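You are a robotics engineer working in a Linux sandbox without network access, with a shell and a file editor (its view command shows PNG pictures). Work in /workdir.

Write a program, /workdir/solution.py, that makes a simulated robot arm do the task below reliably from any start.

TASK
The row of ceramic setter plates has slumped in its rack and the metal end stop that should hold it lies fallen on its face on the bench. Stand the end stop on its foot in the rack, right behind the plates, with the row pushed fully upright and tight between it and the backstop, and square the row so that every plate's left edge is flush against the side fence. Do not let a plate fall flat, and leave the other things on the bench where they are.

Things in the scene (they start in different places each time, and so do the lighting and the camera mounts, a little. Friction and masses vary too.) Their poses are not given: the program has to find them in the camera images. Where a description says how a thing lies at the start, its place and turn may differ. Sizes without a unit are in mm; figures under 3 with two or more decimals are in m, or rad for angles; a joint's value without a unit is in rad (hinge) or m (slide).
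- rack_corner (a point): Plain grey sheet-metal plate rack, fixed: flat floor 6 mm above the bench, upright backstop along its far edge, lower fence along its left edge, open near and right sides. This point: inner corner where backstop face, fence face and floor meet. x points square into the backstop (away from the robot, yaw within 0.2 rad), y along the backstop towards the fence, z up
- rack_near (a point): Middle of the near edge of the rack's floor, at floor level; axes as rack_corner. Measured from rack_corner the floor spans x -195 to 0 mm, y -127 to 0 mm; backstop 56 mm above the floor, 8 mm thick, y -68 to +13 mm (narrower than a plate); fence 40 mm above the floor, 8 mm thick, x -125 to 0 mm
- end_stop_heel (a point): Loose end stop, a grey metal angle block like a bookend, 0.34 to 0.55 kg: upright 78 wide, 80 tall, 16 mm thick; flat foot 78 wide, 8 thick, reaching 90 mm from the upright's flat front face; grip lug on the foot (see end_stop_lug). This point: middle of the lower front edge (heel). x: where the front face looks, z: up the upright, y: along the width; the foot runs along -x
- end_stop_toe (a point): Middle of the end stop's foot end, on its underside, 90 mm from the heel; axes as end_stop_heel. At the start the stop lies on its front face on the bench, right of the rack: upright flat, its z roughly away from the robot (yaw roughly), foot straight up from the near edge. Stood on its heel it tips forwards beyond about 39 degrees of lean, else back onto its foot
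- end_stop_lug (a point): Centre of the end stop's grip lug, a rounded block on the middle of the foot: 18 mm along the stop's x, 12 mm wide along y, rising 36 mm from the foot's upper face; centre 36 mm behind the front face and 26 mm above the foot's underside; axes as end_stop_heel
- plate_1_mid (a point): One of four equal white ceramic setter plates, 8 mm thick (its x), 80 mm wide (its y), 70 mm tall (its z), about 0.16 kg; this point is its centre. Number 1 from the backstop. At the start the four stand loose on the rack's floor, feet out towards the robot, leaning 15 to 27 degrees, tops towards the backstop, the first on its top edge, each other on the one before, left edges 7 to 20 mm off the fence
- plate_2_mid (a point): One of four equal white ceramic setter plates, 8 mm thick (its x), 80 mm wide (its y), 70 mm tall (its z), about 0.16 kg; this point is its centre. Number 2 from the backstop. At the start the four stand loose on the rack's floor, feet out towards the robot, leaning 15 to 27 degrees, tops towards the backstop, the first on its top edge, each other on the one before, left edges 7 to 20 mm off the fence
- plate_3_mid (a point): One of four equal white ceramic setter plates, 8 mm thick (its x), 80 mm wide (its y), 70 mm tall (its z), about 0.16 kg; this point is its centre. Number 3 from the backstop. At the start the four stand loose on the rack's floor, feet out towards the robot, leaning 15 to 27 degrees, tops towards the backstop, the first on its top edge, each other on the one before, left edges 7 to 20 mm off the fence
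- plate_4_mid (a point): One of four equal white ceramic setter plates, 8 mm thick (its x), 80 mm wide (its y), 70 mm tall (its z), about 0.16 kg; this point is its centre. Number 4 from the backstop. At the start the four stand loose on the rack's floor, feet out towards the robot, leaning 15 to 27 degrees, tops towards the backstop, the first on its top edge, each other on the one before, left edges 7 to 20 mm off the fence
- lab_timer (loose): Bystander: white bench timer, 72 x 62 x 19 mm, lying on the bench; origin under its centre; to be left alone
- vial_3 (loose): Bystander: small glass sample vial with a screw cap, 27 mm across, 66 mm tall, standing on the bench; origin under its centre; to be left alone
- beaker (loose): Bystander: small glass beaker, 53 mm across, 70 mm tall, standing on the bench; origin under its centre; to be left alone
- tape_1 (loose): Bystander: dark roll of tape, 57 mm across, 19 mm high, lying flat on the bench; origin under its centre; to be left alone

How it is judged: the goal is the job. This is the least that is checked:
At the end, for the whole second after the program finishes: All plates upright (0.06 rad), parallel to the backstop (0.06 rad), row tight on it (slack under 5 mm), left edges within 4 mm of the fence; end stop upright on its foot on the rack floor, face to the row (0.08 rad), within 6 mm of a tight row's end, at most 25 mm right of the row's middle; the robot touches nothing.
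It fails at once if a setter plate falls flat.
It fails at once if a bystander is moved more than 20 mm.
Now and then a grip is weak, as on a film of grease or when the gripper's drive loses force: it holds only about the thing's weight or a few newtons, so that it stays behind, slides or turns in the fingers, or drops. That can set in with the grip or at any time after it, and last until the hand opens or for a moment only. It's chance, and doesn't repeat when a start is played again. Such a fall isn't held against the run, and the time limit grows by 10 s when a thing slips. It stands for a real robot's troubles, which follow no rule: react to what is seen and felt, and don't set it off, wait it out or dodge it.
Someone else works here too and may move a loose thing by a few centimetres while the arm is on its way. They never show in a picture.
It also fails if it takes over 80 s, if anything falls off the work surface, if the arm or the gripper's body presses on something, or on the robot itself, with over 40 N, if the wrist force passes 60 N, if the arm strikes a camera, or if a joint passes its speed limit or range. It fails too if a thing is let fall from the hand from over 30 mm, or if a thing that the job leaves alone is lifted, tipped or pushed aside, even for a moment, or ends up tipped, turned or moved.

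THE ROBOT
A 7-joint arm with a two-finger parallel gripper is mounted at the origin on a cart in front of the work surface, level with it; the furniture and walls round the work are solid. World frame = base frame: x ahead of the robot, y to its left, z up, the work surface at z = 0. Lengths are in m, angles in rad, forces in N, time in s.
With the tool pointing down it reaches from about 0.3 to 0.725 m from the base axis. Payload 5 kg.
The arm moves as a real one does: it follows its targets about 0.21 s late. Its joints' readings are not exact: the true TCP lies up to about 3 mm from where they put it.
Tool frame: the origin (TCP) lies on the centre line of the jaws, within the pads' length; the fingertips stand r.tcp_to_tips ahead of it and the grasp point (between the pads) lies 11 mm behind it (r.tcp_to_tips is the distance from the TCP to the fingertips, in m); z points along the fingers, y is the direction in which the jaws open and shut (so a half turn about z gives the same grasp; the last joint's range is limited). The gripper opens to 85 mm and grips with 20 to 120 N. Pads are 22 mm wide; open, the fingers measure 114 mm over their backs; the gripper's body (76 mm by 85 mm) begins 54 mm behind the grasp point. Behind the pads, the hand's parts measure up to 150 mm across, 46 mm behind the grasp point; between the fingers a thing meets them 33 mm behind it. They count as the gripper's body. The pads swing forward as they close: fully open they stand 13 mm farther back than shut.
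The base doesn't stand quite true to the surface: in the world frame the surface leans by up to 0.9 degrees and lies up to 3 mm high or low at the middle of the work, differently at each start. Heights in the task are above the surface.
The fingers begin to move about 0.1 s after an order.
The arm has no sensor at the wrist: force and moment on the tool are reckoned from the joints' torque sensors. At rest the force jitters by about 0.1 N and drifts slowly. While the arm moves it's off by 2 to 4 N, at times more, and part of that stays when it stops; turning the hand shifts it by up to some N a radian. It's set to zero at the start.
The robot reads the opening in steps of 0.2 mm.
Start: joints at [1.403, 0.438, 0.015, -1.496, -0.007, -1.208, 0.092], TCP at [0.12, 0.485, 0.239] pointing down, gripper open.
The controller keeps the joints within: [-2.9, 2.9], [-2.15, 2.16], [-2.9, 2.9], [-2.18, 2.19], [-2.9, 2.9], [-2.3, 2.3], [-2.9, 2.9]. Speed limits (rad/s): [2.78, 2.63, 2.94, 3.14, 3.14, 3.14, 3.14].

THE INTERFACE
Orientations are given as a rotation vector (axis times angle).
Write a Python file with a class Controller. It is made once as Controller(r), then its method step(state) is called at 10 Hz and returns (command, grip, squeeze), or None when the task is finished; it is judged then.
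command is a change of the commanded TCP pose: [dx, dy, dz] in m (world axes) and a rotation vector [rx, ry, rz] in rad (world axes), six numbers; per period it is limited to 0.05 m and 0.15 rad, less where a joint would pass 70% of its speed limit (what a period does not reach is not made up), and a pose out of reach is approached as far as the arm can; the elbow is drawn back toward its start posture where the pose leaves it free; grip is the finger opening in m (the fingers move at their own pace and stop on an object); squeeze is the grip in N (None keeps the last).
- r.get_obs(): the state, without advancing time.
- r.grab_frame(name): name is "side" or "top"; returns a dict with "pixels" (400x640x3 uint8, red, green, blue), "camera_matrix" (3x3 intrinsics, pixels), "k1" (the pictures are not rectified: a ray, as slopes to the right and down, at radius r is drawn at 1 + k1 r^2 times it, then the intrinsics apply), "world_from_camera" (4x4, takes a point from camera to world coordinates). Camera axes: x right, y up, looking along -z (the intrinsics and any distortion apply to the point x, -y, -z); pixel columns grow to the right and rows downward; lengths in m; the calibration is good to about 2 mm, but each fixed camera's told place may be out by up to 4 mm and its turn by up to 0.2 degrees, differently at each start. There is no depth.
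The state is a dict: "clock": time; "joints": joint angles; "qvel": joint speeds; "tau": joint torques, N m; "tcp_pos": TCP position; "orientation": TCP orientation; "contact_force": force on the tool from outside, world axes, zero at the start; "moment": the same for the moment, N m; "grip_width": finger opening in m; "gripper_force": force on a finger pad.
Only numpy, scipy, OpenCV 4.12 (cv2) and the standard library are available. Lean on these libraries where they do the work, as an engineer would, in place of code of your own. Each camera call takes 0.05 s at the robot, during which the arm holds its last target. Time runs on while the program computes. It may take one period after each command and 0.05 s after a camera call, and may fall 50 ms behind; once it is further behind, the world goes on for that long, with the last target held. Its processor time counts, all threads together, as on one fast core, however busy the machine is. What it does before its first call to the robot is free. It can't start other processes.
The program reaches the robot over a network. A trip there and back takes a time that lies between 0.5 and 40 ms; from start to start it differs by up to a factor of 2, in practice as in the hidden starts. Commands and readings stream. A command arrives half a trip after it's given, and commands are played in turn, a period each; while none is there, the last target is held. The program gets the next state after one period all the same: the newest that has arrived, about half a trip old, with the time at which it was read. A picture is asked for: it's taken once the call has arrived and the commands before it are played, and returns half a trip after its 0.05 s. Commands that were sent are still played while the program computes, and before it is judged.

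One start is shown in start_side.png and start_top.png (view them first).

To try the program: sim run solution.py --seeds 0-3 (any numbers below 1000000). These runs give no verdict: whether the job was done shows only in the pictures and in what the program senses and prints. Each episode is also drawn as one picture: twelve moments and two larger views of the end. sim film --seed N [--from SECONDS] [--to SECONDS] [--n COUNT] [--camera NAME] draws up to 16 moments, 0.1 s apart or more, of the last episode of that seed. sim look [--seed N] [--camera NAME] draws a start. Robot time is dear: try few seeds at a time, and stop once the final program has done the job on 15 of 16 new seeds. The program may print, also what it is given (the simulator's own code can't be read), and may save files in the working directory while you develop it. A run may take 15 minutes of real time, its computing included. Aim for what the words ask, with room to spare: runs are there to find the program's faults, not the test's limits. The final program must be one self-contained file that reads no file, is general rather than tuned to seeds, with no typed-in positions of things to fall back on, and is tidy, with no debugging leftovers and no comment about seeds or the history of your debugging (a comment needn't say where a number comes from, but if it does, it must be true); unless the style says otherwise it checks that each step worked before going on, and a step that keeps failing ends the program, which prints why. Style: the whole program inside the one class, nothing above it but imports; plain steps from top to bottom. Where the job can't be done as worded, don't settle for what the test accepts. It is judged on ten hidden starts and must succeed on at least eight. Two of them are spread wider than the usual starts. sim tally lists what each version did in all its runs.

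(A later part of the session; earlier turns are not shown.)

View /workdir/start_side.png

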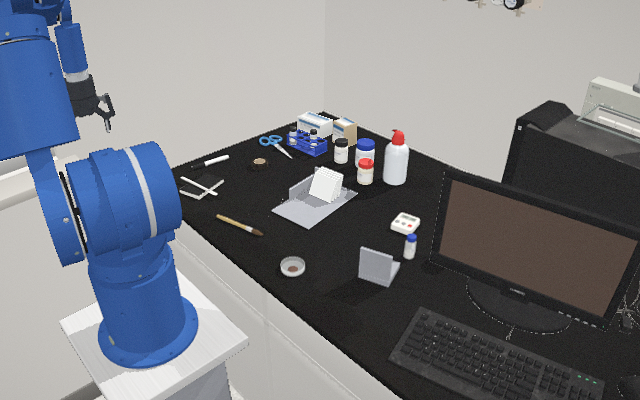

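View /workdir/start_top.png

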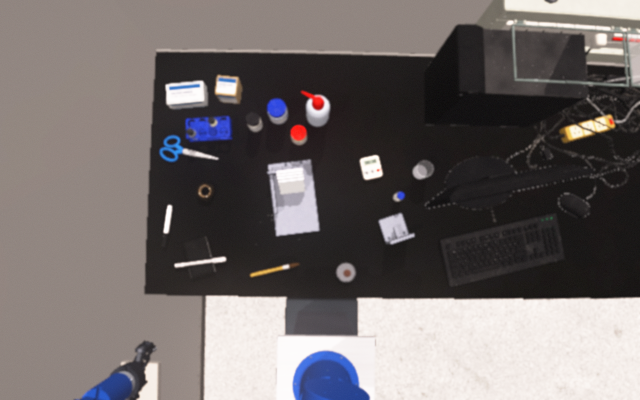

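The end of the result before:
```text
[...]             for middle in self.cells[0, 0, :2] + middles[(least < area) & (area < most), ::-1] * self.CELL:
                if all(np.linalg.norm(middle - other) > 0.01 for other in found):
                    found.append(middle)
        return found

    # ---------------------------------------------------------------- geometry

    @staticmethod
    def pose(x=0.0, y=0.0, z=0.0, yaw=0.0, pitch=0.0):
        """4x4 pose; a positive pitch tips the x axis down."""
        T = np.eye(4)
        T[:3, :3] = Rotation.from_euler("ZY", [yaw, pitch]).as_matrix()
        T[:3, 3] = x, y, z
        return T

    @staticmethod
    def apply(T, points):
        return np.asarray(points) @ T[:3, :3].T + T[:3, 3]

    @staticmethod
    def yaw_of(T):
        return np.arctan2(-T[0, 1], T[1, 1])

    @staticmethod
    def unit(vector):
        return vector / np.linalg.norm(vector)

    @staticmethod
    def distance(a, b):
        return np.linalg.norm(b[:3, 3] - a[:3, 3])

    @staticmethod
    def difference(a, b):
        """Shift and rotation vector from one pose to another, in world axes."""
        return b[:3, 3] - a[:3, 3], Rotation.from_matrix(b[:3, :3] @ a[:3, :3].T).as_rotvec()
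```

```bash
cd /workdir && cat -n solution.py | sed -n 1,460p
```

```bash
cd /workdir && cat -n solution.py | sed -n 460,900p
```

```text
     1	import itertools
     2	
     3	import cv2
     4	import numpy as np
     5	from scipy.ndimage import distance_transform_edt, map_coordinates
     6	from scipy.optimize import least_squares
     7	from scipy.spatial.transform import Rotation
     8	
     9	
    10	class Controller:
    11	    """Stands the end stop behind the setter plates, pushes the row upright and squares it.
    12	
    13	    Things are found by fitting their edges to the pictures; the last millimetres are found by
    14	    touch. The job is a generator (see run) that yields one command per period. Poses are 4x4
    15	    matrices. The hand's frame lies between the shut fingertips: z up the tool, y along the jaws.
    16	    """
    17	
    18	    class Setback(Exception):
    19	        """A step did not work."""
    20	
    21	    # Shapes: boxes (low corner, high corner) in each thing's own frame.
    22	    RACK = np.array([[[-195, -127, -1], [40, 14, 0]],
    23	                     [[0, -68, 0], [8, 13, 56]],
    24	                     [[-125, 0, 0], [0, 8, 40]]]) / 1000
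    25	    SLUMPED_ROW = np.array([[[-62, -100, 0], [10, -5, 72]]]) / 1000
    26	    TIGHT_ROW = np.array([[[-32, -80, 0], [0, 0, 70]]]) / 1000
    27	    FLAT_PLATE = np.array([[[-35, -40, 0], [35, 40, 8]]]) / 1000
    28	    STOP = np.array([[[-16, -39, 0], [0, 39, 80]],
    29	                     [[-90, -39, 0], [-16, 39, 8]],
    30	                     [[-45, -6, 8], [-27, 6, 44]]]) / 1000
    31	
    32	    PERIOD = 0.1
    33	    LAST_LOOK = 75.0                # later than this the checks by touch have to do
    34	    CELL = 0.003                    # grid of the bench map
    35	    SHOULDER = np.array([0, 0, 0.331])
    36	    WRIST = np.array([0, 0, 0.359])  # in the hand's frame
    37	    REACH = 0.74                    # shoulder to wrist, with the elbow still bent
    38	    KEEP_OUT = np.array([0.575, -0.303])  # beyond this and to its right stands the monitor
    39	    HOVER = 0.095
    40	    EDGE_FIRST = np.radians(3)      # a load that lands on an edge turns in the fingers, softly
    41	    LIGHT_GRIP = 20                 # the lug slides in it before the wrist is overloaded
    42	    LUG_OPENING = 0.045
    43	    LUG_TILT = np.radians(8)        # leans the hand away from the wall beside the lug
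    44	    PUSH_TILT = np.radians(16)      # lets the fingertips lead when they push
    45	    RELEASE_LEAN = np.radians(18)   # from here the stop settles back onto its foot
    46	    PLATE_LEAN = np.radians(14)     # steep enough not to slide on a slippery floor
    47	
    48	    def __init__(self, r):
    49	        self.r = r
    50	        self.state = r.get_obs()
    51	        self.tcp_in_hand = self.pose(z=r.tcp_to_tips) @ np.diag([1.0, -1, -1, 1])
    52	        self.home = self.target = self.hand()
    53	        self.opening, self.squeeze = 0.085, self.LIGHT_GRIP
    54	        self.held_width = None
    55	        self.forces = []
    56	        self.camera_shift = {"top": np.zeros(3), "side": np.zeros(3)}
    57	        self.rack_mask = {"top": False, "side": False}
    58	        x, y = np.mgrid[0.25:0.82:self.CELL, -0.45:0.45:self.CELL]
    59	        self.cells = np.dstack([x, y, np.full_like(x, 0.01)])
    60	        self.clutter = np.zeros(x.shape, bool)
    61	        self.rack = self.stop = self.flat_plate = None
    62	        self.bench = 0.0
    63	        self.job = self.run()
    64	
    65	    def step(self, state):
    66	        self.state = state
    67	        self.forces.append(state["contact_force"])
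    68	        return next(self.job, None)
    69	
    70	    # ----------------------------------------------------------------- the job
    71	
    72	    def run(self):
    73	        try:
    74	            yield from self.attempt(3, self.survey)
    75	            yield from self.attempt(3, self.search_for_stop)
    76	            self.flat_plate = self.find_flat_plate()
    77	            yield from self.attempt(2, self.gauge_rack)
    78	            if self.flat_plate is not None:
    79	                yield from self.attempt(3, self.raise_flat_plate)
    80	            yield from self.attempt(5, self.install_stop)
    81	            yield from self.attempt(3, self.finish_row)
    82	            print("Done: the row is upright, tight and square, with the end stop behind it.")
    83	        except self.Setback as reason:
    84	            print(f"Giving up: {reason}.")
    85	
    86	    def attempt(self, tries, action):
    87	        """Do a step; after a setback let go, rise clear and try it again."""
    88	        for remaining in reversed(range(tries)):
    89	            try:
    90	                return (yield from action())
    91	            except self.Setback as reason:
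    92	                print(f"{self.state['clock']:.1f} s, {action.__name__}: {reason}.")
    93	                yield from self.let_go()
    94	                if not remaining:
    95	                    raise
    96	
    97	    def let_go(self):
    98	        """Set down what is still held, and lift the hand above the work."""
    99	        width, self.held_width, self.squeeze = self.held_width, None, self.LIGHT_GRIP
   100	        yield from self.wait(3)
   101	        if width and self.state["grip_width"] > width / 2:
   102	            yield from self.move(self.target @ self.pose(pitch=-self.EDGE_FIRST), turn=0.2)
   103	            yield from self.feel([0, 0, -1], self.hand()[2, 3] - self.bench, speed=0.006, jolt=3.5)
   104	        if self.opening == 0:
   105	            yield from self.set_jaws(min(self.state["grip_width"] + 0.03, 0.085))
   106	        here = self.hand()
   107	        clear = here @ self.pose(z=max(0.12 - here[2, 3], 0))
   108	        yield from self.move(clear)
   109	        yield from self.move(self.pose(*clear[:2, 3], max(clear[2, 3], 0.125), self.yaw_of(here)))
   110	
   111	    def park(self):
   112	        """Take the arm, and its shadow, out of the cameras' way."""
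   113	        yield from self.move(self.home)
   114	
   115	    def survey(self):
   116	        """Find the rack and bring the two cameras into agreement on it."""
   117	        yield from self.wait(1)
   118	        top, side = self.look()
   119	        guesses = [self.pose(*middle, 0.006, yaw) @ self.pose(0.078, 0.057)
   120	                   for middle in self.blobs(top, 0.02, 0.06) for yaw in np.arange(-0.4, 0.41, 0.04)]
   121	        share, seen = self.locate([top], self.RACK, guesses, 0.03)
   122	        if share < 0.6:
   123	            raise self.Setback("the top camera does not show the rack")
   124	        rack = self.pose(*seen[:2, 3], 0.006, self.yaw_of(seen))
   125	        share, seen = self.locate([side], self.RACK, [rack], 0.033, [(self.SLUMPED_ROW, rack)])
   126	        if share < 0.5:
   127	            raise self.Setback("the side camera does not show the rack")
   128	
   129	        # The side camera says nothing about depth; left and right, the two cameras count alike.
   130	        sight = self.unit(rack[:3, 3] - side["pose"][:3, 3])
   131	        across = self.unit(np.cross(sight, [0, 0, 1]))
   132	        gap = seen[:3, 3] - rack[:3, 3]
   133	        gap -= sight * (gap @ sight)
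   134	        half = across * (gap @ across) / 2
   135	        self.camera_shift["top"] += half
   136	        self.camera_shift["side"] += half - gap
   137	        self.rack = self.pose(*half) @ rack
   138	        self.rack_mask = {view["name"]: self.rack_edges(view) for view in self.look()}
   139	
   140	    def gauge_rack(self):
   141	        """Touch the end of the fence, to learn how far away the rack really is."""
   142	        self.opening = 0.006
   143	        yield from self.move(self.pushing(-0.145, 0.004, 0.11))
   144	        yield from self.move(self.pushing(-0.137, 0.004, 0.028))
   145	        touched = yield from self.touch(self.rack[:3, 0], 0.03, "the end of the fence", speed=0.008)
   146	        self.shift_rack(0, self.tip_in_rack(touched)[0] + 0.125)
   147	        yield from self.draw_off(-self.rack[:3, 0], 0.007)
   148	        yield from self.move(self.pushing(-0.135, -0.01, 0.06))
   149	
   150	    def install_stop(self):
   151	        """Bring the end stop, however it rests, into the rack and push the row upright with it."""
   152	        yield from self.hover_over_stop()
   153	        if self.is_cramped():
   154	            yield from self.bring_stop_into_the_open()
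   155	            yield from self.hover_over_stop()
   156	        if self.is_lying(self.stop):
   157	            yield from self.stand_stop_up()
   158	            yield from self.hover_over_stop()
   159	            if self.is_lying(self.stop):
   160	                raise self.Setback("the end stop still lies on its face")
   161	        held = yield from self.grip_stop()
   162	        yield from self.set_stop_in_rack(held)
   163	        yield from self.push_row_upright(held)
   164	
   165	    def finish_row(self):
   166	        yield from self.square_row()
   167	        yield from self.tighten_row()
   168	        if self.state["clock"] < self.LAST_LOOK:
   169	            yield from self.inspect_row()
   170	
   171	    # ------------------------------------------------------------ the end stop
   172	
   173	    @staticmethod
   174	    def is_lying(stop):
   175	        return stop[2, 2] < 0.5
   176	
   177	    def footprint(self, stop):
   178	        """Level frame under the middle of the resting stop."""
   179	        middle = self.apply(stop, [0, 0, 0.04] if self.is_lying(stop) else [-0.045, 0, 0])
   180	        return self.pose(*middle, self.yaw_of(stop))
   181	
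   182	    def lug_grip(self):
   183	        if self.is_lying(self.stop):
   184	            return self.stop @ self.pose(-0.0255, 0, 0.031, pitch=self.LUG_TILT - np.pi / 2)
   185	        return self.stop @ self.pose(-0.038, 0, 0.019, pitch=-self.LUG_TILT)
   186	
   187	    def is_cramped(self):
   188	        """Whether the hand's right knuckle or its body would leave the free space on the way to the lug."""
   189	        centres = self.apply(self.lug_grip(), [[0, -0.055, 0.195], [0, 0, 0.235]])[:, :2]
   190	        room = np.linalg.norm(np.maximum((self.KEEP_OUT - centres) * [1, -1], 0), axis=1)
   191	        return self.is_lying(self.stop) and (room < [0.033, 0.048]).any()
   192	
   193	    def stop_grip(self, back=0.0):
   194	        """Hand pose on the lug, or on the raised edge of the foot where the hand must be narrow."""
   195	        if self.is_cramped():
   196	            on_foot = self.footprint(self.stop) @ self.pose(-0.036, 0, 0.067, -np.pi / 2, -self.PUSH_TILT)
   197	            return on_foot @ self.pose(z=0.6 * back)
   198	        return self.lug_grip() @ self.pose(z=back)
   199	
   200	    def hover_over_stop(self):
   201	        """Go above the stop and look again, until it is where it was expected."""
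   202	        yield from self.move(self.pose(z=max(0.11 - self.target[2, 3], 0)) @ self.target)
   203	        self.opening = self.LUG_OPENING
   204	        for _ in range(4):
   205	            hover = self.stop_grip(self.HOVER)
   206	            if not self.near_rack(self.stop):
   207	                yield from self.move(hover)
   208	            if self.near_rack(self.stop) or not self.find_stop_again():
   209	                yield from self.search_for_stop()
   210	                break
   211	            if self.distance(hover, self.stop_grip(self.HOVER)) < 0.015:
   212	                break
   213	        yield from self.move(self.stop_grip(self.HOVER))
   214	
   215	    def grip_stop(self):
   216	        """Go down and grip; returns the stop's pose in the hand."""
   217	        grip = self.stop_grip()
   218	        yield from self.move(grip, speed=0.1)
   219	        yield from self.settle(0.003)
   220	        yield from self.grasp(0.008 if self.is_cramped() else 0.012, rise=0.003)
   221	        return np.linalg.inv(grip) @ self.stop
   222	
   223	    def bring_stop_into_the_open(self):
   224	        held = yield from self.grip_stop()
   225	        spot = self.free_spot()
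   226	        yield from self.carry(held, spot, 0.016)
   227	        self.stop = spot @ self.pose(-0.04, pitch=np.pi / 2)
   228	        yield from self.let_go()
   229	
   230	    def check_hold(self, held):
   231	        """See that the lifted stop has come along unturned; it shows well only against the bench."""
   232	        yield from self.wait(4)
   233	        stop = self.hand() @ held
   234	        if not self.near_rack(stop):
   235	            share, seen = self.locate(self.look(), self.STOP, [stop], 0.009, slack=1.5)
   236	            if share < 0.6 or self.distance(self.footprint(stop), self.footprint(seen)) > 0.012:
   237	                raise self.Setback("the end stop has shifted in the fingers")
   238	
   239	    def stand_stop_up(self):
   240	        """Take the lying stop to a free spot, roll it onto its heel and let it down on its foot."""
   241	        held = yield from self.grip_stop()
   242	        spot = self.free_spot()
   243	        yield from self.carry(held, spot, 0.024)
   244	        yield from self.move(spot @ self.pose(0.045, 0, 0.009, pitch=self.RELEASE_LEAN), held, turn=0.7)
   245	        yield from self.touch([0, 0, -1], 0.03, "the bench under the stop's heel", speed=0.008)
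   246	
   247	        # The upright leans on the fingertips and follows them as they draw back.
   248	        yield from self.set_jaws(0.03)
   249	        yield from self.move(self.pose(*(-0.016 * spot[:3, 0])) @ self.target, speed=0.035)
   250	        yield from self.move(self.pose(*(spot[:3, :3] @ [-0.02, 0, 0.08])) @ self.target)
   251	        self.stop = spot @ self.pose(0.045)
   252	
   253	    def set_stop_in_rack(self, held):
   254	        """Put the stop on the rack's floor behind the plates."""
   255	        if self.on_rack(self.footprint(self.stop)[:3, 3]):
   256	            yield from self.lift(0.014)
   257	        else:
   258	            yield from self.carry(held, self.rack_entry(), 0.022)
   259	        self.stop = self.rack @ self.pose(-0.084, -0.051)
   260	        yield from self.move(self.stop @ self.pose(z=0.013, pitch=-self.EDGE_FIRST), held, speed=0.025, turn=0.5)
   261	        touched = yield from self.touch([0, 0, -1], 0.028, "the rack's floor", speed=0.005, jolt=3.5)
   262	        self.stop = touched @ held
   263	        if self.in_rack(self.stop)[2] > 0.014:
   264	            raise self.Setback("the end stop met the floor too soon")
   265	        yield from self.move(self.pose(z=0.001) @ touched)
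   266	        self.held_width = None  # it is as good as set down
   267	
   268	    def push_row_upright(self, held):
   269	        """Just off the floor, push the plates' feet in, find the fence, and go on until the row is solid."""
   270	        yield from self.move(self.pose(*0.039 * self.rack[:3, 0]) @ self.target, speed=0.03, limit=30)
   271	        touched = yield from self.touch(self.rack[:3, 1], 0.034, "the fence", force=7, speed=0.01)
   272	        self.shift_rack(1, self.in_rack(touched @ held)[1] + 0.039)
   273	        yield from self.draw_off(-self.rack[:3, 1], 0.0025)
   274	        yield from self.wait(1)
   275	        touched = yield from self.touch(self.rack[:3, 0], 0.036, "the row", force=14)
   276	        self.stop = touched @ held
   277	        if abs(self.in_rack(self.stop)[0] + 0.032) > 0.012:
   278	            raise self.Setback("the row is not as long as four upright plates")
   279	        yield from self.move(self.pose(z=-0.0015) @ self.target)
   280	        yield from self.set_jaws(0.03)
   281	        yield from self.move(self.target @ self.pose(z=0.05))
   282	
   283	    # ----------------------------------------------------------------- the row
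   284	
   285	    def pushing(self, x, y, z, yaw=0.0, tilt=PUSH_TILT, roll=0.0):
   286	        """Hand pose that puts the fingertips' leading edge at a point of the rack."""
   287	        lean = self.pose(pitch=roll) @ self.pose(yaw=yaw, pitch=-tilt)
   288	        return self.rack @ self.pose(x, y, z) @ lean @ self.pose(*-self.fingertip(np.eye(4)))
   289	
   290	    def square_row(self):
   291	        """Push the plates' right edges, two at a time, until their left edges meet the fence."""
   292	        def beside(x, y, z=0.026):
   293	            return self.pushing(x, y, z, np.pi / 2, tilt=np.radians(27), roll=-0.15)
   294	
   295	        half_turned = self.pushing(-0.06, -0.125, 0.08, yaw=1.0, tilt=np.radians(24))
   296	        yield from self.move(half_turned)
   297	        self.opening = 0.003
   298	        for x in (-0.025, -0.007):
   299	            yield from self.move(beside(x, -0.114))
   300	            yield from self.move(beside(x, -0.084), speed=0.035)
   301	            touched = yield from self.touch(self.rack[:3, 1], 0.02, "the plates' edges", force=12)
   302	            gap = -0.08 - self.tip_in_rack(touched)[1]
   303	            yield from self.move(beside(x, -0.114))
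   304	            if not -0.006 < gap < 0.001:
   305	                raise self.Setback("the plates did not come flush with the fence")
   306	        yield from self.move(half_turned)
   307	
   308	    def tighten_row(self):
   309	        """Press the stop home with a fingertip either side of its lug, and withdraw."""
   310	        self.opening = 0.04
   311	        yield from self.move(self.pushing(-0.066, -0.04, 0.075))
   312	        yield from self.move(self.pushing(-0.057, -0.04, 0.027))
   313	        yield from self.move(self.pushing(-0.053, -0.04, 0.027), speed=0.012)
   314	        touched = yield from self.touch(self.rack[:3, 0], 0.02, "the end stop's back", force=8, speed=0.004)
   315	        excess = self.tip_in_rack(touched)[0] + 0.048
   316	        yield from self.move(self.pose(*(-0.008 * self.rack[:3, 0])) @ self.target)
   317	        yield from self.move(self.pushing(-0.08, -0.04, 0.15))
   318	        if abs(excess) > 0.004:
   319	            raise self.Setback("the end stop is not at the end of a tight row")
   320	
   321	    def inspect_row(self):
   322	        yield from self.park()
   323	        views = self.look(mask_rack=False)
   324	        share, stop = self.locate(views, self.STOP, [self.rack @ self.pose(-0.032, -0.04)], 0.003)
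   325	        if share < 0.4:
   326	            raise self.Setback("the end stop is not seen standing behind the row")
   327	        share, _ = self.locate(views, self.TIGHT_ROW, [self.rack], 0.003, [(self.STOP, stop)])
   328	        if share < 0.4:
   329	            raise self.Setback("the row is not seen standing square")
   330	
   331	    # --------------------------------------------------- a plate that lies flat
   332	
   333	    def find_flat_plate(self, places=((-0.1, -0.06), (-0.165, -0.08)), reach=0.036, needed=0.48):
   334	        """Pose, in the rack's frame, of a plate lying on its floor, or None."""
   335	        guesses = [self.rack @ self.pose(x, y, 0, yaw) for x, y in places for yaw in np.arange(-0.4, 0.41, 0.08)]
   336	        share, plate = self.locate(self.look(), self.FLAT_PLATE, guesses, reach)
   337	        return np.linalg.inv(self.rack) @ plate if share > needed else None
   338	
   339	    def raise_flat_plate(self):
   340	        """Lean a plate that lies flat in front of the row against the others."""
   341	        if self.flat_plate is None:
   342	            yield from self.park()
   343	            self.flat_plate = self.find_flat_plate()
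   344	            if self.flat_plate is None:
   345	                return
   346	        plate, self.flat_plate = self.rack @ self.flat_plate, None
   347	        if self.in_rack(plate)[0] > -0.16:
   348	            plate = yield from self.rake_plate_clear(plate)
   349	        held = yield from self.grip_flat_plate(plate)
   350	        yield from self.lean_plate_on_row(held)
   351	        if self.find_flat_plate(needed=0.62) is not None:  # the arm's shadow has edges too
   352	            raise self.Setback("a plate still lies flat")
   353	
   354	    def rake_plate_clear(self, plate):
   355	        """Hook the plate's far edge and draw it away from the row and the fence, to make room for the hand."""
   356	        def hook(x, y, z):
   357	            return self.rack @ self.pose(x, y, z, pitch=-self.PUSH_TILT) @ self.pose(0.011, 0, -0.002)
   358	
   359	        x, y, _ = self.in_rack(plate)
   360	        side = min(y + 0.012, -0.05)
   361	        clear_x, clear_y = -0.174, -0.09
   362	        beyond = min(x + 0.042, -0.059)
   363	        yield from self.move(hook(-0.12, side, 0.06))
   364	        self.opening = 0.036
   365	        yield from self.move(hook(beyond - 0.012, side, 0.02))
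   366	
   367	        # Easing the feet of the row in a little opens a gap for the fingertips.
   368	        yield from self.move(hook(beyond + 0.004, side, 0.016), speed=0.03)
   369	        yield from self.move(hook(beyond, side, 0.007))
   370	        touched = yield from self.touch([0, 0, -1], 0.024, "the floor beyond the flat plate", speed=0.005)
   371	        self.shift_rack(2, touched[2, 3] - hook(0, 0, 0)[2, 3])
   372	
   373	        # No pause here: the shoulder must keep turning the same way, or the fingertips dip.
   374	        yield from self.draw_off([0, 0, 1], 0.0035)
   375	        yield from self.move(hook(clear_x + 0.036, side + clear_y - y, 0.0035), speed=0.035)
   376	        yield from self.move(hook(clear_x + 0.042, side + clear_y - y, 0.04))
   377	        yield from self.wait(2)
   378	        plate = self.find_flat_plate([(clear_x, clear_y)], 0.018)
   379	        if plate is None:
   380	            raise self.Setback("the flat plate did not come along")
   381	        return self.rack @ plate
   382	
   383	    def grip_flat_plate(self, plate):
   384	        """Grip the plate across its width, the hand leaning far out; returns its pose in the hand."""
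   385	        self.opening = 0.085
   386	        for tilt in np.radians(np.arange(45, 24, -1)):
   387	            grip = self.pose(0.008, 0, 0, pitch=tilt) @ self.pose(*-self.fingertip(np.eye(4)))
   388	            if np.linalg.norm(self.apply(plate @ grip, self.WRIST) - self.SHOULDER) < self.REACH:
   389	                break
   390	
   391	        # The jaws are only 5 mm wider than the plate, so the right finger dips and nudges it into line.
   392	        def dipped(y, z):
   393	            roll = np.eye(4)
   394	            roll[:3, :3] = Rotation.from_euler("x", 0.13).as_matrix()
   395	            return plate @ self.pose(0, y - 0.04, z) @ roll @ self.pose(y=0.0425) @ grip
   396	
   397	        yield from self.move(dipped(-0.009, 0.025), turn=0.7)
   398	        yield from self.move(dipped(-0.009, 0.004), speed=0.04)
   399	        yield from self.move(dipped(0.01, 0.003), speed=0.02)
   400	        yield from self.settle()
   401	        level = plate @ self.pose(y=0.01)
   402	        yield from self.move(dipped(0.007, 0.008))
   403	        yield from self.move(level @ self.pose(z=0.012) @ grip, turn=0.3)
   404	        yield from self.settle()
   405	        touched = yield from self.feel([0, 0, -1], 0.01, speed=0.007)
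   406	        if touched is not None:
   407	            if self.fingertip(touched)[2] > plate[2, 3] + 0.004:
   408	                self.shift_rack(1, 0.003)  # the nudge fell short
   409	                raise self.Setback("a finger landed on the flat plate")
   410	            yield from self.draw_off([0, 0, 1], 0.0015)
   411	        yield from self.settle()
   412	        yield from self.grasp(0.08)
   413	        return np.linalg.inv(self.pose(z=0.002) @ grip)
   414	
   415	    def lean_plate_on_row(self, held):
   416	        """Lift the plate's far edge, stand it on its near one and move it up to the row."""
   417	        def leaning(gap, z):
   418	            foot = -0.056 * np.tan(self.PLATE_LEAN) - 0.024 / np.cos(self.PLATE_LEAN)
   419	            return self.rack @ self.pose(foot - gap, -0.058, z, pitch=self.PLATE_LEAN - np.pi / 2)
   420	
   421	        edge = held @ self.pose(-0.035)
   422	        yield from self.lift(0.014, squeeze=60)
   423	        yield from self.move(leaning(0.016, 0.013), edge, turn=0.55)
   424	        yield from self.settle(0.002)
   425	        yield from self.move(leaning(0.001, 0.008), edge, speed=0.025)
   426	        yield from self.touch([0, 0, -1], 0.022, "the floor under the plate", force=5, speed=0.007)
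   427	        yield from self.set_jaws(0.085)
   428	        yield from self.move(self.target @ self.pose(z=0.04), speed=0.07)
   429	        yield from self.move(self.pushing(-0.1, -0.08, 0.13), turn=0.6)
   430	
   431	    # --------------------------------------------------------- room on the bench
   432	
   433	    def in_rack(self, T):
   434	        return (np.linalg.inv(self.rack) @ T)[:3, 3]
   435	
   436	    def tip_in_rack(self, hand):
   437	        return self.fingertip(np.linalg.inv(self.rack) @ hand)
   438	
   439	    def shift_rack(self, axis, amount):
   440	        """Correct the rack's place along one of its axes by what was felt; all else that was seen follows."""
   441	        shift = self.rack[:3, axis] * amount
   442	        self.rack = self.pose(*shift) @ self.rack
   443	        self.stop = self.pose(*shift) @ self.stop
   444	        self.bench += shift[2]
   445	        for name in self.camera_shift:
   446	            self.camera_shift[name] += shift
   447	
   448	    def on_rack(self, points, boxes=RACK[:1]):
   449	        """Whether points lie over boxes of the rack; by default over its base."""
   450	        p = self.apply(np.linalg.inv(self.rack), points)[..., None, :2]
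   451	        return ((p > boxes[:, 0, :2]) & (p < boxes[:, 1, :2])).all(-1).any(-1)
   452	
   453	    def near_rack(self, stop):
   454	        return self.on_rack(self.footprint(stop)[:3, 3], self.RACK[:1] + [[-0.03], [0.03]])
   455	
   456	    def clearance(self, blocked, points):
   457	        """Distance from each point to the nearest blocked cell of the bench map."""
   458	        index = np.moveaxis((points - self.cells[0, 0, :2]) / self.CELL, -1, 0)
   459	        return map_coordinates(distance_transform_edt(~blocked) * self.CELL, index, order=1)
   460
```

```text
   460	
   461	    def rack_entry(self):
   462	        """A footprint on the rack's floor, well clear of the plates and the fence."""
   463	        return self.rack @ self.pose(-0.14, -0.078)
   464	
   465	    def free_spot(self):
   466	        """A footprint on the way to the rack with room to stand the stop up.
   467	
   468	        The hand is laid over with its wrist 0.29 m behind the footprint. The yaw puts the wrist 0.44 m
   469	        from the base: within the elbow's range, and well short of the back of the bench.
   470	        """
   471	        wish = 0.8 * self.footprint(self.stop)[:2, 3] + 0.2 * self.rack_entry()[:2, 3]
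   472	        radius, bearing = np.mgrid[0.46:0.545:0.01, -0.5:0.01:0.02].reshape(2, -1)
   473	        spots = radius[:, None] * np.c_[np.cos(bearing), np.sin(bearing)]
   474	        yaw = bearing + np.arccos((radius ** 2 + 0.29 ** 2 - 0.44 ** 2) / (2 * 0.29 * radius))
   475	        under_hand = spots - np.linspace(0, 0.12, 4)[:, None, None] * np.c_[np.cos(yaw), np.sin(yaw)]
   476	        room = self.clearance(self.clutter | self.on_rack(self.cells), under_hand).min(0)
   477	        best = np.argmax(np.minimum(room, 0.11) - 0.1 * np.linalg.norm(spots - wish, axis=1))
   478	        if room[best] < 0.062:
   479	            raise self.Setback("there is no room on the bench to stand the end stop up")
   480	        return self.pose(*spots[best], self.bench, yaw[best])
   481	
   482	    def carry(self, held, goal, height):
   483	        """Carry the stop to a height above a footprint: low and round the clutter, or else over it."""
   484	        start = self.footprint(self.target @ held)
   485	        middle = np.linalg.inv(self.target) @ start
   486	        a, b = start[:2, 3], goal[:2, 3]
   487	        bends = np.mgrid[-0.2:0.21:0.02, -0.08:0.09:0.02].reshape(2, -1).T
   488	        t = np.linspace(0, 1, 30)[:, None, None]
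   489	        blocked = self.clutter | self.on_rack(self.cells, np.vstack([self.RACK[1:], self.SLUMPED_ROW]))
   490	        room = self.clearance(blocked, a + t * (b - a) + 4 * t * (1 - t) * bends)
   491	        best = np.argmax(room.min(0) + np.minimum(room, 0.1).mean(0) - 0.05 * np.linalg.norm(bends, axis=1))
   492	        try:
   493	            yield from self.lift(max(goal[2, 3] - start[2, 3], 0) + height)
   494	            yield from self.check_hold(held)
   495	            if room[:, best].min() > 0.064:
   496	                yield from self.move(self.pose(z=height) @ goal, middle, speed=0.18, bend=bends[best])
   497	            else:
   498	                yield from self.move(self.pose(z=0.09) @ start, middle, speed=0.1)
   499	                yield from self.move(self.pose(z=0.09) @ goal, middle, speed=0.18)
   500	                yield from self.move(self.pose(z=height) @ goal, middle, speed=0.08)
   501	        finally:
   502	            self.stop = self.hand() @ held
   503	
   504	    # ------------------------------------------------------------------ motion
   505	
   506	    def hand(self):
   507	        tcp = self.pose(*self.state["tcp_pos"])
   508	        tcp[:3, :3] = Rotation.from_rotvec(self.state["orientation"]).as_matrix()
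   509	        return tcp @ np.linalg.inv(self.tcp_in_hand)
   510	
   511	    def hand_shape(self):
   512	        """Boxes round the pads, the links, the knuckles and the body."""
   513	        half = self.state["grip_width"] / 2
   514	        return np.array([[[-x, -y, low], [x, y, high]] for x, y, low, high in (
   515	            (0.014, half + 0.014, -0.003, 0.036), (0.021, half + 0.034, 0.036, 0.056),
   516	            (0.022, 0.072, 0.056, 0.12), (0.045, 0.045, 0.07, 0.36))])
   517	
   518	    def fingertip(self, hand):
   519	        """Middle of the fingertips' front edge; the pads draw back as the jaws open."""
   520	        return self.apply(hand, [0.011, 0, 0.013 * (self.opening / 0.085) ** 2.3])
   521	
   522	    def command(self, hand):
   523	        """One period's command, which takes the hand's target as far towards a pose as is allowed."""
   524	        if self.held_width and self.state["grip_width"] < self.held_width - 0.004:
   525	            raise self.Setback("the load slipped from the fingers")
   526	        tcp = self.target @ self.tcp_in_hand
   527	        change = np.concatenate(self.difference(tcp, hand @ self.tcp_in_hand))
   528	        change /= max(1, np.linalg.norm(change[:3]) / 0.049, np.linalg.norm(change[3:]) / 0.149)
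   529	        tcp[:3, 3] += change[:3]
   530	        tcp[:3, :3] = Rotation.from_rotvec(change[3:]).as_matrix() @ tcp[:3, :3]
   531	        self.target = tcp @ np.linalg.inv(self.tcp_in_hand)
   532	        return change, self.opening, self.squeeze
   533	
   534	    def wait(self, periods):
   535	        for _ in range(periods):
   536	            yield self.command(self.target)
   537	
   538	    @staticmethod
   539	    def ease(periods):
   540	        return (1 - np.cos(np.pi * np.arange(1, periods + 1) / max(periods, 1))) / 2
   541	
   542	    def move(self, goal, held=np.eye(4), speed=0.3, turn=0.88, bend=(0, 0), limit=15):
   543	        """Move the hand, or a frame held in it, smoothly to a pose; bend bows the path sideways."""
   544	        start = self.target @ held
   545	        shift, rotation = self.difference(start, goal)
   546	        length = np.linalg.norm(shift) + np.linalg.norm(bend)
   547	        swing = np.linalg.norm(self.apply(goal @ np.linalg.inv(held), self.WRIST) - self.apply(self.target, self.WRIST))
   548	        duration = max(length / speed, 2.2 * np.sqrt(length), np.linalg.norm(rotation) / turn, swing / 0.3)
   549	        limit = max(limit, np.linalg.norm(self.strain()) + 10)
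   550	        for t in self.ease(int(np.ceil(duration / self.PERIOD - 0.01))):
   551	            yield from self.guard(limit)
   552	            T = self.pose(*(start[:3, 3] + t * shift + 4 * t * (1 - t) * np.r_[bend, 0]))
   553	            T[:3, :3] = Rotation.from_rotvec(t * rotation).as_matrix() @ start[:3, :3]
   554	            yield self.command(T @ np.linalg.inv(held))
   555	
   556	    def strain(self):
   557	        """Force on the hand beyond its slowly drifting reading."""
   558	        return self.forces[-1] - np.median(self.forces[-30:], 0)
   559	
   560	    def guard(self, limit):
   561	        """Give way to a force that was not expected."""
   562	        if np.linalg.norm(self.strain()) > limit:
   563	            away = self.pose(*0.008 * self.unit(self.strain())) @ self.hand()
   564	            while not np.allclose(self.target, away):
   565	                yield self.command(away)
   566	            raise self.Setback("the hand met something on its way")
   567	
   568	    def settle(self, tolerance=0.0012):
   569	        """Wait for the arm to reach its target, and make up for any motion the controller cut short."""
   570	        goal = self.target
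   571	        for _ in range(8):
   572	            yield from self.guard(15)
   573	            yield self.command(goal)
   574	            gap, angle = np.linalg.norm(self.difference(self.hand(), goal), axis=1)
   575	            if gap < tolerance and angle < 0.012:
   576	                return
   577	        if gap > 0.004 or angle > 0.012:
   578	            yield from self.guard(6)
   579	            self.target = self.hand()
   580	            yield from self.move(goal, speed=0.05)
   581	            yield from self.wait(4)
   582	
   583	    def feel(self, direction, distance, force=6, speed=0.012, jolt=np.inf):
   584	        """Creep along until the resistance reaches force, or rises suddenly by jolt.
   585	
   586	        Returns the hand's pose there, or None if nothing is met.
   587	        """
   588	        direction = np.array(direction, float)
   589	        yield from self.wait(2)
   590	        free = np.median(self.forces[-5:], 0)
   591	        for _ in range(int(distance / (speed * self.PERIOD)) + 1):
   592	            yield self.command(self.pose(*direction * speed * self.PERIOD) @ self.target)
   593	            lately = np.median(self.forces[-10:-3], 0)
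   594	            if (free - self.forces[-1]) @ direction > force or (lately - self.forces[-1]) @ direction > jolt:
   595	                touched = self.hand()
   596	                lead = (self.target[:3, 3] - touched[:3, 3]) @ direction
   597	                yield self.command(self.pose(*-direction * lead) @ self.target)
   598	                return self.target
   599	        return None
   600	
   601	    def touch(self, direction, distance, what, **how):
   602	        touched = yield from self.feel(direction, distance, **how)
   603	        if touched is None:
   604	            raise self.Setback(f"no contact with {what}")
   605	        return touched
   606	
   607	    def draw_off(self, direction, gap):
   608	        """Leave a contact by a small gap. The joints stick, so pull farther until the hand moves."""
   609	        contact, direction = self.target, np.array(direction, float)
   610	        for extra in (0.004, 0.004, 0.004, 0.005, 0.007, 0.009):
   611	            yield self.command(self.pose(*direction * (gap + extra)) @ contact)
   612	            if (self.hand()[:3, 3] - contact[:3, 3]) @ direction > 0.0004 or self.strain() @ direction < 3:
   613	                break
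   614	        yield self.command(self.pose(*direction * gap) @ contact)
   615	
   616	    def set_jaws(self, opening):
   617	        self.opening, self.held_width = opening, None
   618	        yield from self.wait(2)
   619	        for _ in range(10):
   620	            before = self.state["grip_width"]
   621	            yield from self.wait(1)
   622	            if abs(self.state["grip_width"] - before) < 0.0005:
   623	                return
   624	
   625	    def grasp(self, width, rise=0.0):
   626	        """Close lightly while easing upwards, because closing pads press the load into its support."""
   627	        self.opening, self.squeeze = 0.0, self.LIGHT_GRIP
   628	        yield self.command(self.pose(z=rise) @ self.target)
   629	        yield from self.set_jaws(0.0)
   630	        if abs(self.state["grip_width"] - width) > 0.003:
   631	            raise self.Setback("the jaws did not close on what they should")
   632	        self.held_width = self.state["grip_width"]
   633	
   634	    def lift(self, height, squeeze=LIGHT_GRIP):
   635	        """Raise the load; a harder squeeze sets in only once it is free."""
   636	        yield from self.move(self.pose(z=height) @ self.target, limit=50)
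   637	        self.squeeze = squeeze
   638	
   639	    # --------------------------------------------------------- finding the stop
   640	
   641	    def resting_poses(self, middles, yaws):
   642	        """The stop on its face and on its foot, over each of some places and at each yaw."""
   643	        rests = self.pose(-0.04, pitch=np.pi / 2), self.pose(0.045)
   644	        return [self.pose(x, y, self.rack[2, 3] if self.on_rack([x, y, 0]) else self.bench, yaw) @ rest
   645	                for x, y in middles for yaw in yaws for rest in rests]
   646	
   647	    def accept_stop(self, views, stop):
   648	        """Note the stop's pose, and mark every other bright thing in sight as clutter."""
   649	        self.stop, top = stop, views[0]
   650	        other = self.bright(top) & (self.sample(top["arm"], self.project(top, self.cells)) == 0)
   651	        margin = np.array([[-0.012], [0.012]])
   652	        for shape, T in ((self.STOP, stop), (self.RACK, self.rack), (self.hand_shape(), self.hand())):
   653	            other[other] = self.face_seen(top, shape + margin, T, self.cells[other]) < 0
   654	        self.clutter |= cv2.morphologyEx(other.astype(np.uint8), cv2.MORPH_OPEN, np.ones((5, 5))) > 0
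   655	
   656	    def search_for_stop(self):
   657	        """With a clear view, try every bright patch of about the stop's size, and then its last known place."""
   658	        yield from self.park()
   659	        views = self.look()
   660	        patches = [middle for middle in self.blobs(views[0], 0.0045, 0.018)
   661	                   if self.stop is None or self.clearance(self.clutter, middle[None])[0] > 0]
   662	        guesses = self.resting_poses(patches, np.arange(-1.8, 1.81, 0.12))
   663	        share, stop = self.locate(views, self.STOP, guesses, 0.024, play=0.02)
   664	        if share > 0.56:
   665	            self.bench = stop[2, 3]
   666	        elif self.stop is not None:
   667	            share, stop = self.look_around_stop(views, 0.09, 0.96)
   668	        if share < 0.56:
   669	            raise self.Setback("the end stop is nowhere to be seen")
   670	        self.accept_stop(views, stop)
   671	
   672	    def look_around_stop(self, views, reach, swing):
   673	        """Search round the stop's last known place and yaw."""
   674	        last = self.footprint(self.stop)
   675	        yaws = self.yaw_of(last) + np.arange(-swing, swing + 0.01, 0.12)
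   676	        return self.locate(views, self.STOP, self.resting_poses([last[:2, 3]], yaws), reach)
   677	
   678	    def find_stop_again(self):
   679	        """Look for the stop where it should be, and then farther round that place. Returns whether it is there."""
   680	        views = self.look()
   681	        for reach, swing, needed in ((0.015, 0.24, 0.68), (0.066, 0.72, 0.6)):
   682	            share, stop = self.look_around_stop(views, reach, swing)
   683	            if share > needed:
   684	                self.accept_stop(views, stop)
   685	                return True
   686	        return False
   687	
   688	    # ------------------------------------------------------------------ vision
   689	
   690	    def look(self, mask_rack=True):
   691	        """Take a picture with each camera. Its blind parts: the arm, glare and the rack's own edges."""
   692	        views = []
   693	        for name in ("top", "side"):
   694	            view = dict(self.r.grab_frame(name), name=name)
   695	            view["pose"] = self.pose(*self.camera_shift[name]) @ view["world_from_camera"]
   696	            rgb = view["pixels"].astype(np.float32)
   697	            view["grey"] = cv2.cvtColor(rgb, cv2.COLOR_RGB2GRAY)
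   698	            view["slope"] = cv2.merge([cv2.Sobel(view["grey"], -1, *d, scale=1 / 8) for d in ((1, 0), (0, 1))])
   699	            blue = (rgb[..., 2] > 1.6 * rgb[..., 0] + 20).astype(np.uint8)
   700	            blue = cv2.morphologyEx(blue, cv2.MORPH_OPEN, np.ones((11, 11)))
   701	            blue = cv2.morphologyEx(blue, cv2.MORPH_CLOSE, np.ones((15, 15)))
   702	            view["arm"] = cv2.dilate(blue, np.ones((7, 7))) > 0
   703	            burnt_out = cv2.erode(view["grey"], np.ones((7, 7))) > 244
   704	            view["blind"] = np.float32(view["arm"] | burnt_out | (self.rack_mask[name] & mask_rack))
   705	            views.append(view)
   706	        return views
   707	
   708	    def project(self, view, points):
   709	        p = (points - view["pose"][:3, 3]) @ view["pose"][:3, :3] * [1, -1, -1]
   710	        ray = p[..., :2] / p[..., 2:]
   711	        ray = ray * (1 + view["k1"] * (ray ** 2).sum(-1, keepdims=True))
   712	        return ray @ view["camera_matrix"][:2, :2].T + view["camera_matrix"][:2, 2]
   713	
   714	    @staticmethod
   715	    def sample(image, pixels):
   716	        """Values of an image at a two-dimensional array of pixel positions."""
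   717	        return cv2.remap(image.astype(np.float32, copy=False), pixels.astype(np.float32), None, cv2.INTER_LINEAR)
   718	
   719	    def face_seen(self, view, shape, T, points):
   720	        """Axis of the shape's face that the sight line through each point meets first, or -1."""
   721	        eye = (view["pose"][:3, 3] - T[:3, 3]) @ T[:3, :3]
   722	        rays = (points - view["pose"][:3, 3]) @ T[:3, :3]
   723	        low, high = (shape - eye).transpose(1, 2, 0)[..., None] / rays.T[:, None]
   724	        enter, leave = np.minimum(low, high), np.maximum(low, high).min(0)
   725	        depth = np.where(enter.max(0) < leave, enter.max(0), np.inf)
   726	        axis = enter[:, depth.argmin(0), np.arange(len(points))].argmax(0)
   727	        return np.where(np.isfinite(depth.min(0)), axis, -1)
   728	
   729	    @staticmethod
   730	    def wireframe(shape):
   731	        """Points along all edges of a shape, and the edges' directions."""
   732	        points, directions = [], []
   733	        for box, axis, i, j in itertools.product(shape, range(3), range(2), range(2)):
   734	            for along in np.arange(box[0, axis] + 0.005, box[1, axis] - 0.004, 0.007):
   735	                points.append(np.roll([along, box[i, axis - 2], box[j, axis - 1]], axis))
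   736	                directions.append(np.eye(3)[axis])
   737	        return np.array(points), np.array(directions)
   738	
   739	    def visible_edges(self, view, shape, wire, T, screens, hidden="blind"):
   740	        """World points on the edges a camera should show, their normals in the picture, and
   741	        whether they are on the outline. Inner edges vanish in shadow, so they count for less."""
   742	        points, along = self.apply(T, wire[0]), wire[1] @ T[:3, :3].T
   743	        across = np.cross(points - view["pose"][:3, 3], along)
   744	        across *= 0.0005 / np.linalg.norm(across, axis=1, keepdims=True)
   745	        a, b = self.face_seen(view, shape, T, np.vstack([points + across, points - across])).reshape(2, -1)
   746	        unseen = [-1]
   747	        if shape is self.STOP and self.on_rack(self.footprint(T)[:3, 3]):
   748	            unseen.append(abs(T[2, :3]).argmax())  # its level faces look like the rack's floor
   749	        keep, outline = a != b, np.isin(a, unseen) != np.isin(b, unseen)
   750	        if view["name"] == "top":  # too blurred for inner edges, and it sees upright ones end on
   751	            keep &= outline & (abs(along[:, 2]) < 0.7)
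   752	        points, along, outline = points[keep], along[keep], outline[keep]
   753	        pixels = self.project(view, points)
   754	        keep = map_coordinates(view[hidden], pixels.T[::-1], order=0) == 0
   755	        for screen in screens:
   756	            keep &= self.face_seen(view, *screen, points) < 0
   757	        normals = (self.project(view, points + 0.001 * along) - pixels)[:, ::-1] * [1, -1]
   758	        return points[keep], (normals / np.linalg.norm(normals, axis=1, keepdims=True))[keep], outline[keep]
   759	
   760	    def edge_strength(self, slopes, pixels, normals):
   761	        """Brightness slope across an expected edge, less the slope along it."""
   762	        slope = self.sample(slopes, pixels)
   763	        nx, ny = normals.T
   764	        return abs(slope[..., 0] * nx + slope[..., 1] * ny) - abs(slope[..., 0] * ny - slope[..., 1] * nx)
   765	
   766	    def refine(self, views, shape, wire, T, screens, play, slack):
   767	        """Fit place and yaw to the nearest picture edges. Returns the share of edges met, and the pose."""
   768	        steps = np.linspace(-3, 3, 13)
   769	        height, share = T[2, 3], 0.0
   770	        for _ in range(3):
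   771	            matches, weights, expected = [], [], 3
   772	            for view in views:
   773	                points, normals, outline = self.visible_edges(view, shape, wire, T, screens)
   774	                if len(points) < 12:
   775	                    continue
   776	                pixels = self.project(view, points)
   777	                g = self.edge_strength(view["slope"], pixels + steps[:, None, None] * normals, normals)
   778	                before, mid, after = g[:-4], g[2:-2], g[4:]
   779	                peak = (mid >= np.max([before, g[1:-3], g[3:-1], after], 0)) & (mid > 2.5)
   780	                offset = steps[2:-2, None] + (after - before) / np.maximum(4 * mid - 2 * before - 2 * after, 1e-6)
   781	                offset = offset[np.where(peak, abs(offset), np.inf).argmin(0), np.arange(len(points))]
   782	                found = peak.any(0)
   783	                matches.append((view, points[found], normals[found], (pixels + offset[:, None] * normals)[found]))
   784	                weight = np.where(outline, 1, 0.3)
   785	                weights.append(weight[found])
   786	                expected += weight.sum()
   787	            if sum(len(match[1]) for match in matches) < 12:
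   788	                return 0.0, T
   789	            to_origin = self.pose(*-T[:3, 3])
   790	
   791	            def misfit(change):
   792	                move = self.pose(*(T[:3, 3] + change[:3]), change[3]) @ to_origin
   793	                gaps = [((self.project(v, self.apply(move, p)) - e) * n).sum(1) for v, p, n, e in matches]
   794	                return np.concatenate(gaps + [np.full(25, (T[2, 3] + change[2] - height) / play)])
   795	
   796	            fit = least_squares(misfit, np.zeros(4), loss="cauchy", f_scale=0.5, x_scale=[1, 1, 1, 20], max_nfev=5)
   797	            T = self.pose(*(T[:3, 3] + fit.x[:3]), fit.x[3]) @ to_origin @ T
   798	            share = (abs(fit.fun[:-25]) < slack) @ np.concatenate(weights) / expected
   799	        return share, T
   800	
   801	    def locate(self, views, shape, guesses, reach, screens=(), play=0.002, slack=0.8):
   802	        """Slide each guessed pose over the bench by up to reach and refine the most promising ones.
   803	
   804	        screens are (shape, pose) pairs that may hide edges; play is how freely the height may
   805	        change; slack is how many pixels an edge may be off and still count as met.
   806	        """
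   807	        wire = self.wireframe(shape)
   808	        screens = [*screens, (self.hand_shape(), self.hand())]
   809	        line = np.arange(-reach, reach + 1e-6, 0.003)
   810	        shifts = np.array(list(itertools.product(line, line)))
   811	        ranked = []
   812	        for T in guesses:
   813	            votes, count = np.zeros(len(shifts)), np.full(len(shifts), 15.0)
   814	            for view in views:
   815	                points, normals, outline = self.visible_edges(view, shape, wire, T, screens, hidden="arm")
   816	                if len(points) < 12:
   817	                    continue
   818	                pixels = self.project(view, points + 0.01 * np.eye(3, k=-1)[:, None])
   819	                moved = np.float32(pixels[0] + np.tensordot(shifts / 0.01, pixels[1:] - pixels[0], 1))
   820	                g = np.maximum(self.edge_strength(view["slope"], moved, normals), 0)
   821	                weight = np.float32(np.where(outline, 1, 0.3)) * (1 - self.sample(view["blind"], moved))
   822	                votes += (weight * g / (g + 7)).sum(1)
   823	                count += weight.sum(1)
   824	            votes /= count
   825	            ranked.append((votes.max(), self.pose(*shifts[votes.argmax()]) @ T))
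   826	        ranked.sort(key=lambda entry: -entry[0])
   827	        fits = [self.refine(views, shape, wire, T, screens, play, slack) for _, T in ranked[:6]]
   828	        return max(fits, key=lambda fit: fit[0], default=(0.0, None))
   829	
   830	    def rack_edges(self, view):
   831	        """Mask of the pixels taken up by the rack's edges and by the row."""
   832	        mask = np.zeros(view["grey"].shape, np.uint8)
   833	        points = self.visible_edges(view, self.RACK, self.wireframe(self.RACK), self.rack, [])[0]
   834	        for pixel in self.project(view, points).round().astype(int).tolist():
   835	            cv2.circle(mask, pixel, 2, 1, -1)
   836	        row = self.project(view, self.apply(self.rack, self.wireframe(self.SLUMPED_ROW)[0]))
   837	        return cv2.fillConvexPoly(mask, cv2.convexHull(row.round().astype(np.int32)), 1) > 0
   838	
   839	    def bright(self, top, contrast=45):
   840	        """Cells of the bench map where the top camera shows something lighter than the bench."""
   841	        grey = self.sample(top["pixels"].max(2), self.project(top, self.cells))
   842	        mask = (grey > np.median(grey) + contrast).astype(np.uint8)
   843	        mask = cv2.morphologyEx(mask, cv2.MORPH_CLOSE, np.ones((3, 3)))
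   844	        return cv2.morphologyEx(mask, cv2.MORPH_OPEN, np.ones((5, 5))) > 0
   845	
   846	    def blobs(self, top, least, most):
   847	        """Middles of the bright patches whose area lies in a range."""
   848	        found = []
   849	        for contrast in (45, 95):
   850	            _, _, stats, middles = cv2.connectedComponentsWithStats(self.bright(top, contrast).astype(np.uint8))
   851	            area = stats[:, cv2.CC_STAT_AREA] * self.CELL ** 2
   852	            for middle in self.cells[0, 0, :2] + middles[(least < area) & (area < most), ::-1] * self.CELL:
   853	                if all(np.linalg.norm(middle - other) > 0.01 for other in found):
   854	                    found.append(middle)
   855	        return found
   856	
   857	    # ---------------------------------------------------------------- geometry
   858	
   859	    @staticmethod
   860	    def pose(x=0.0, y=0.0, z=0.0, yaw=0.0, pitch=0.0):
   861	        """4x4 pose; a positive pitch tips the x axis down."""
   862	        T = np.eye(4)
   863	        T[:3, :3] = Rotation.from_euler("ZY", [yaw, pitch]).as_matrix()
   864	        T[:3, 3] = x, y, z
   865	        return T
   866	
   867	    @staticmethod
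   868	    def apply(T, points):
   869	        return np.asarray(points) @ T[:3, :3].T + T[:3, 3]
   870	
   871	    @staticmethod
   872	    def yaw_of(T):
   873	        return np.arctan2(-T[0, 1], T[1, 1])
   874	
   875	    @staticmethod
   876	    def unit(vector):
   877	        return vector / np.linalg.norm(vector)
   878	
   879	    @staticmethod
   880	    def distance(a, b):
   881	        return np.linalg.norm(b[:3, 3] - a[:3, 3])
   882	
   883	    @staticmethod
   884	    def difference(a, b):
   885	        """Shift and rotation vector from one pose to another, in world axes."""
   886	        return b[:3, 3] - a[:3, 3], Rotation.from_matrix(b[:3, :3] @ a[:3, :3].T).as_rotvec()
```

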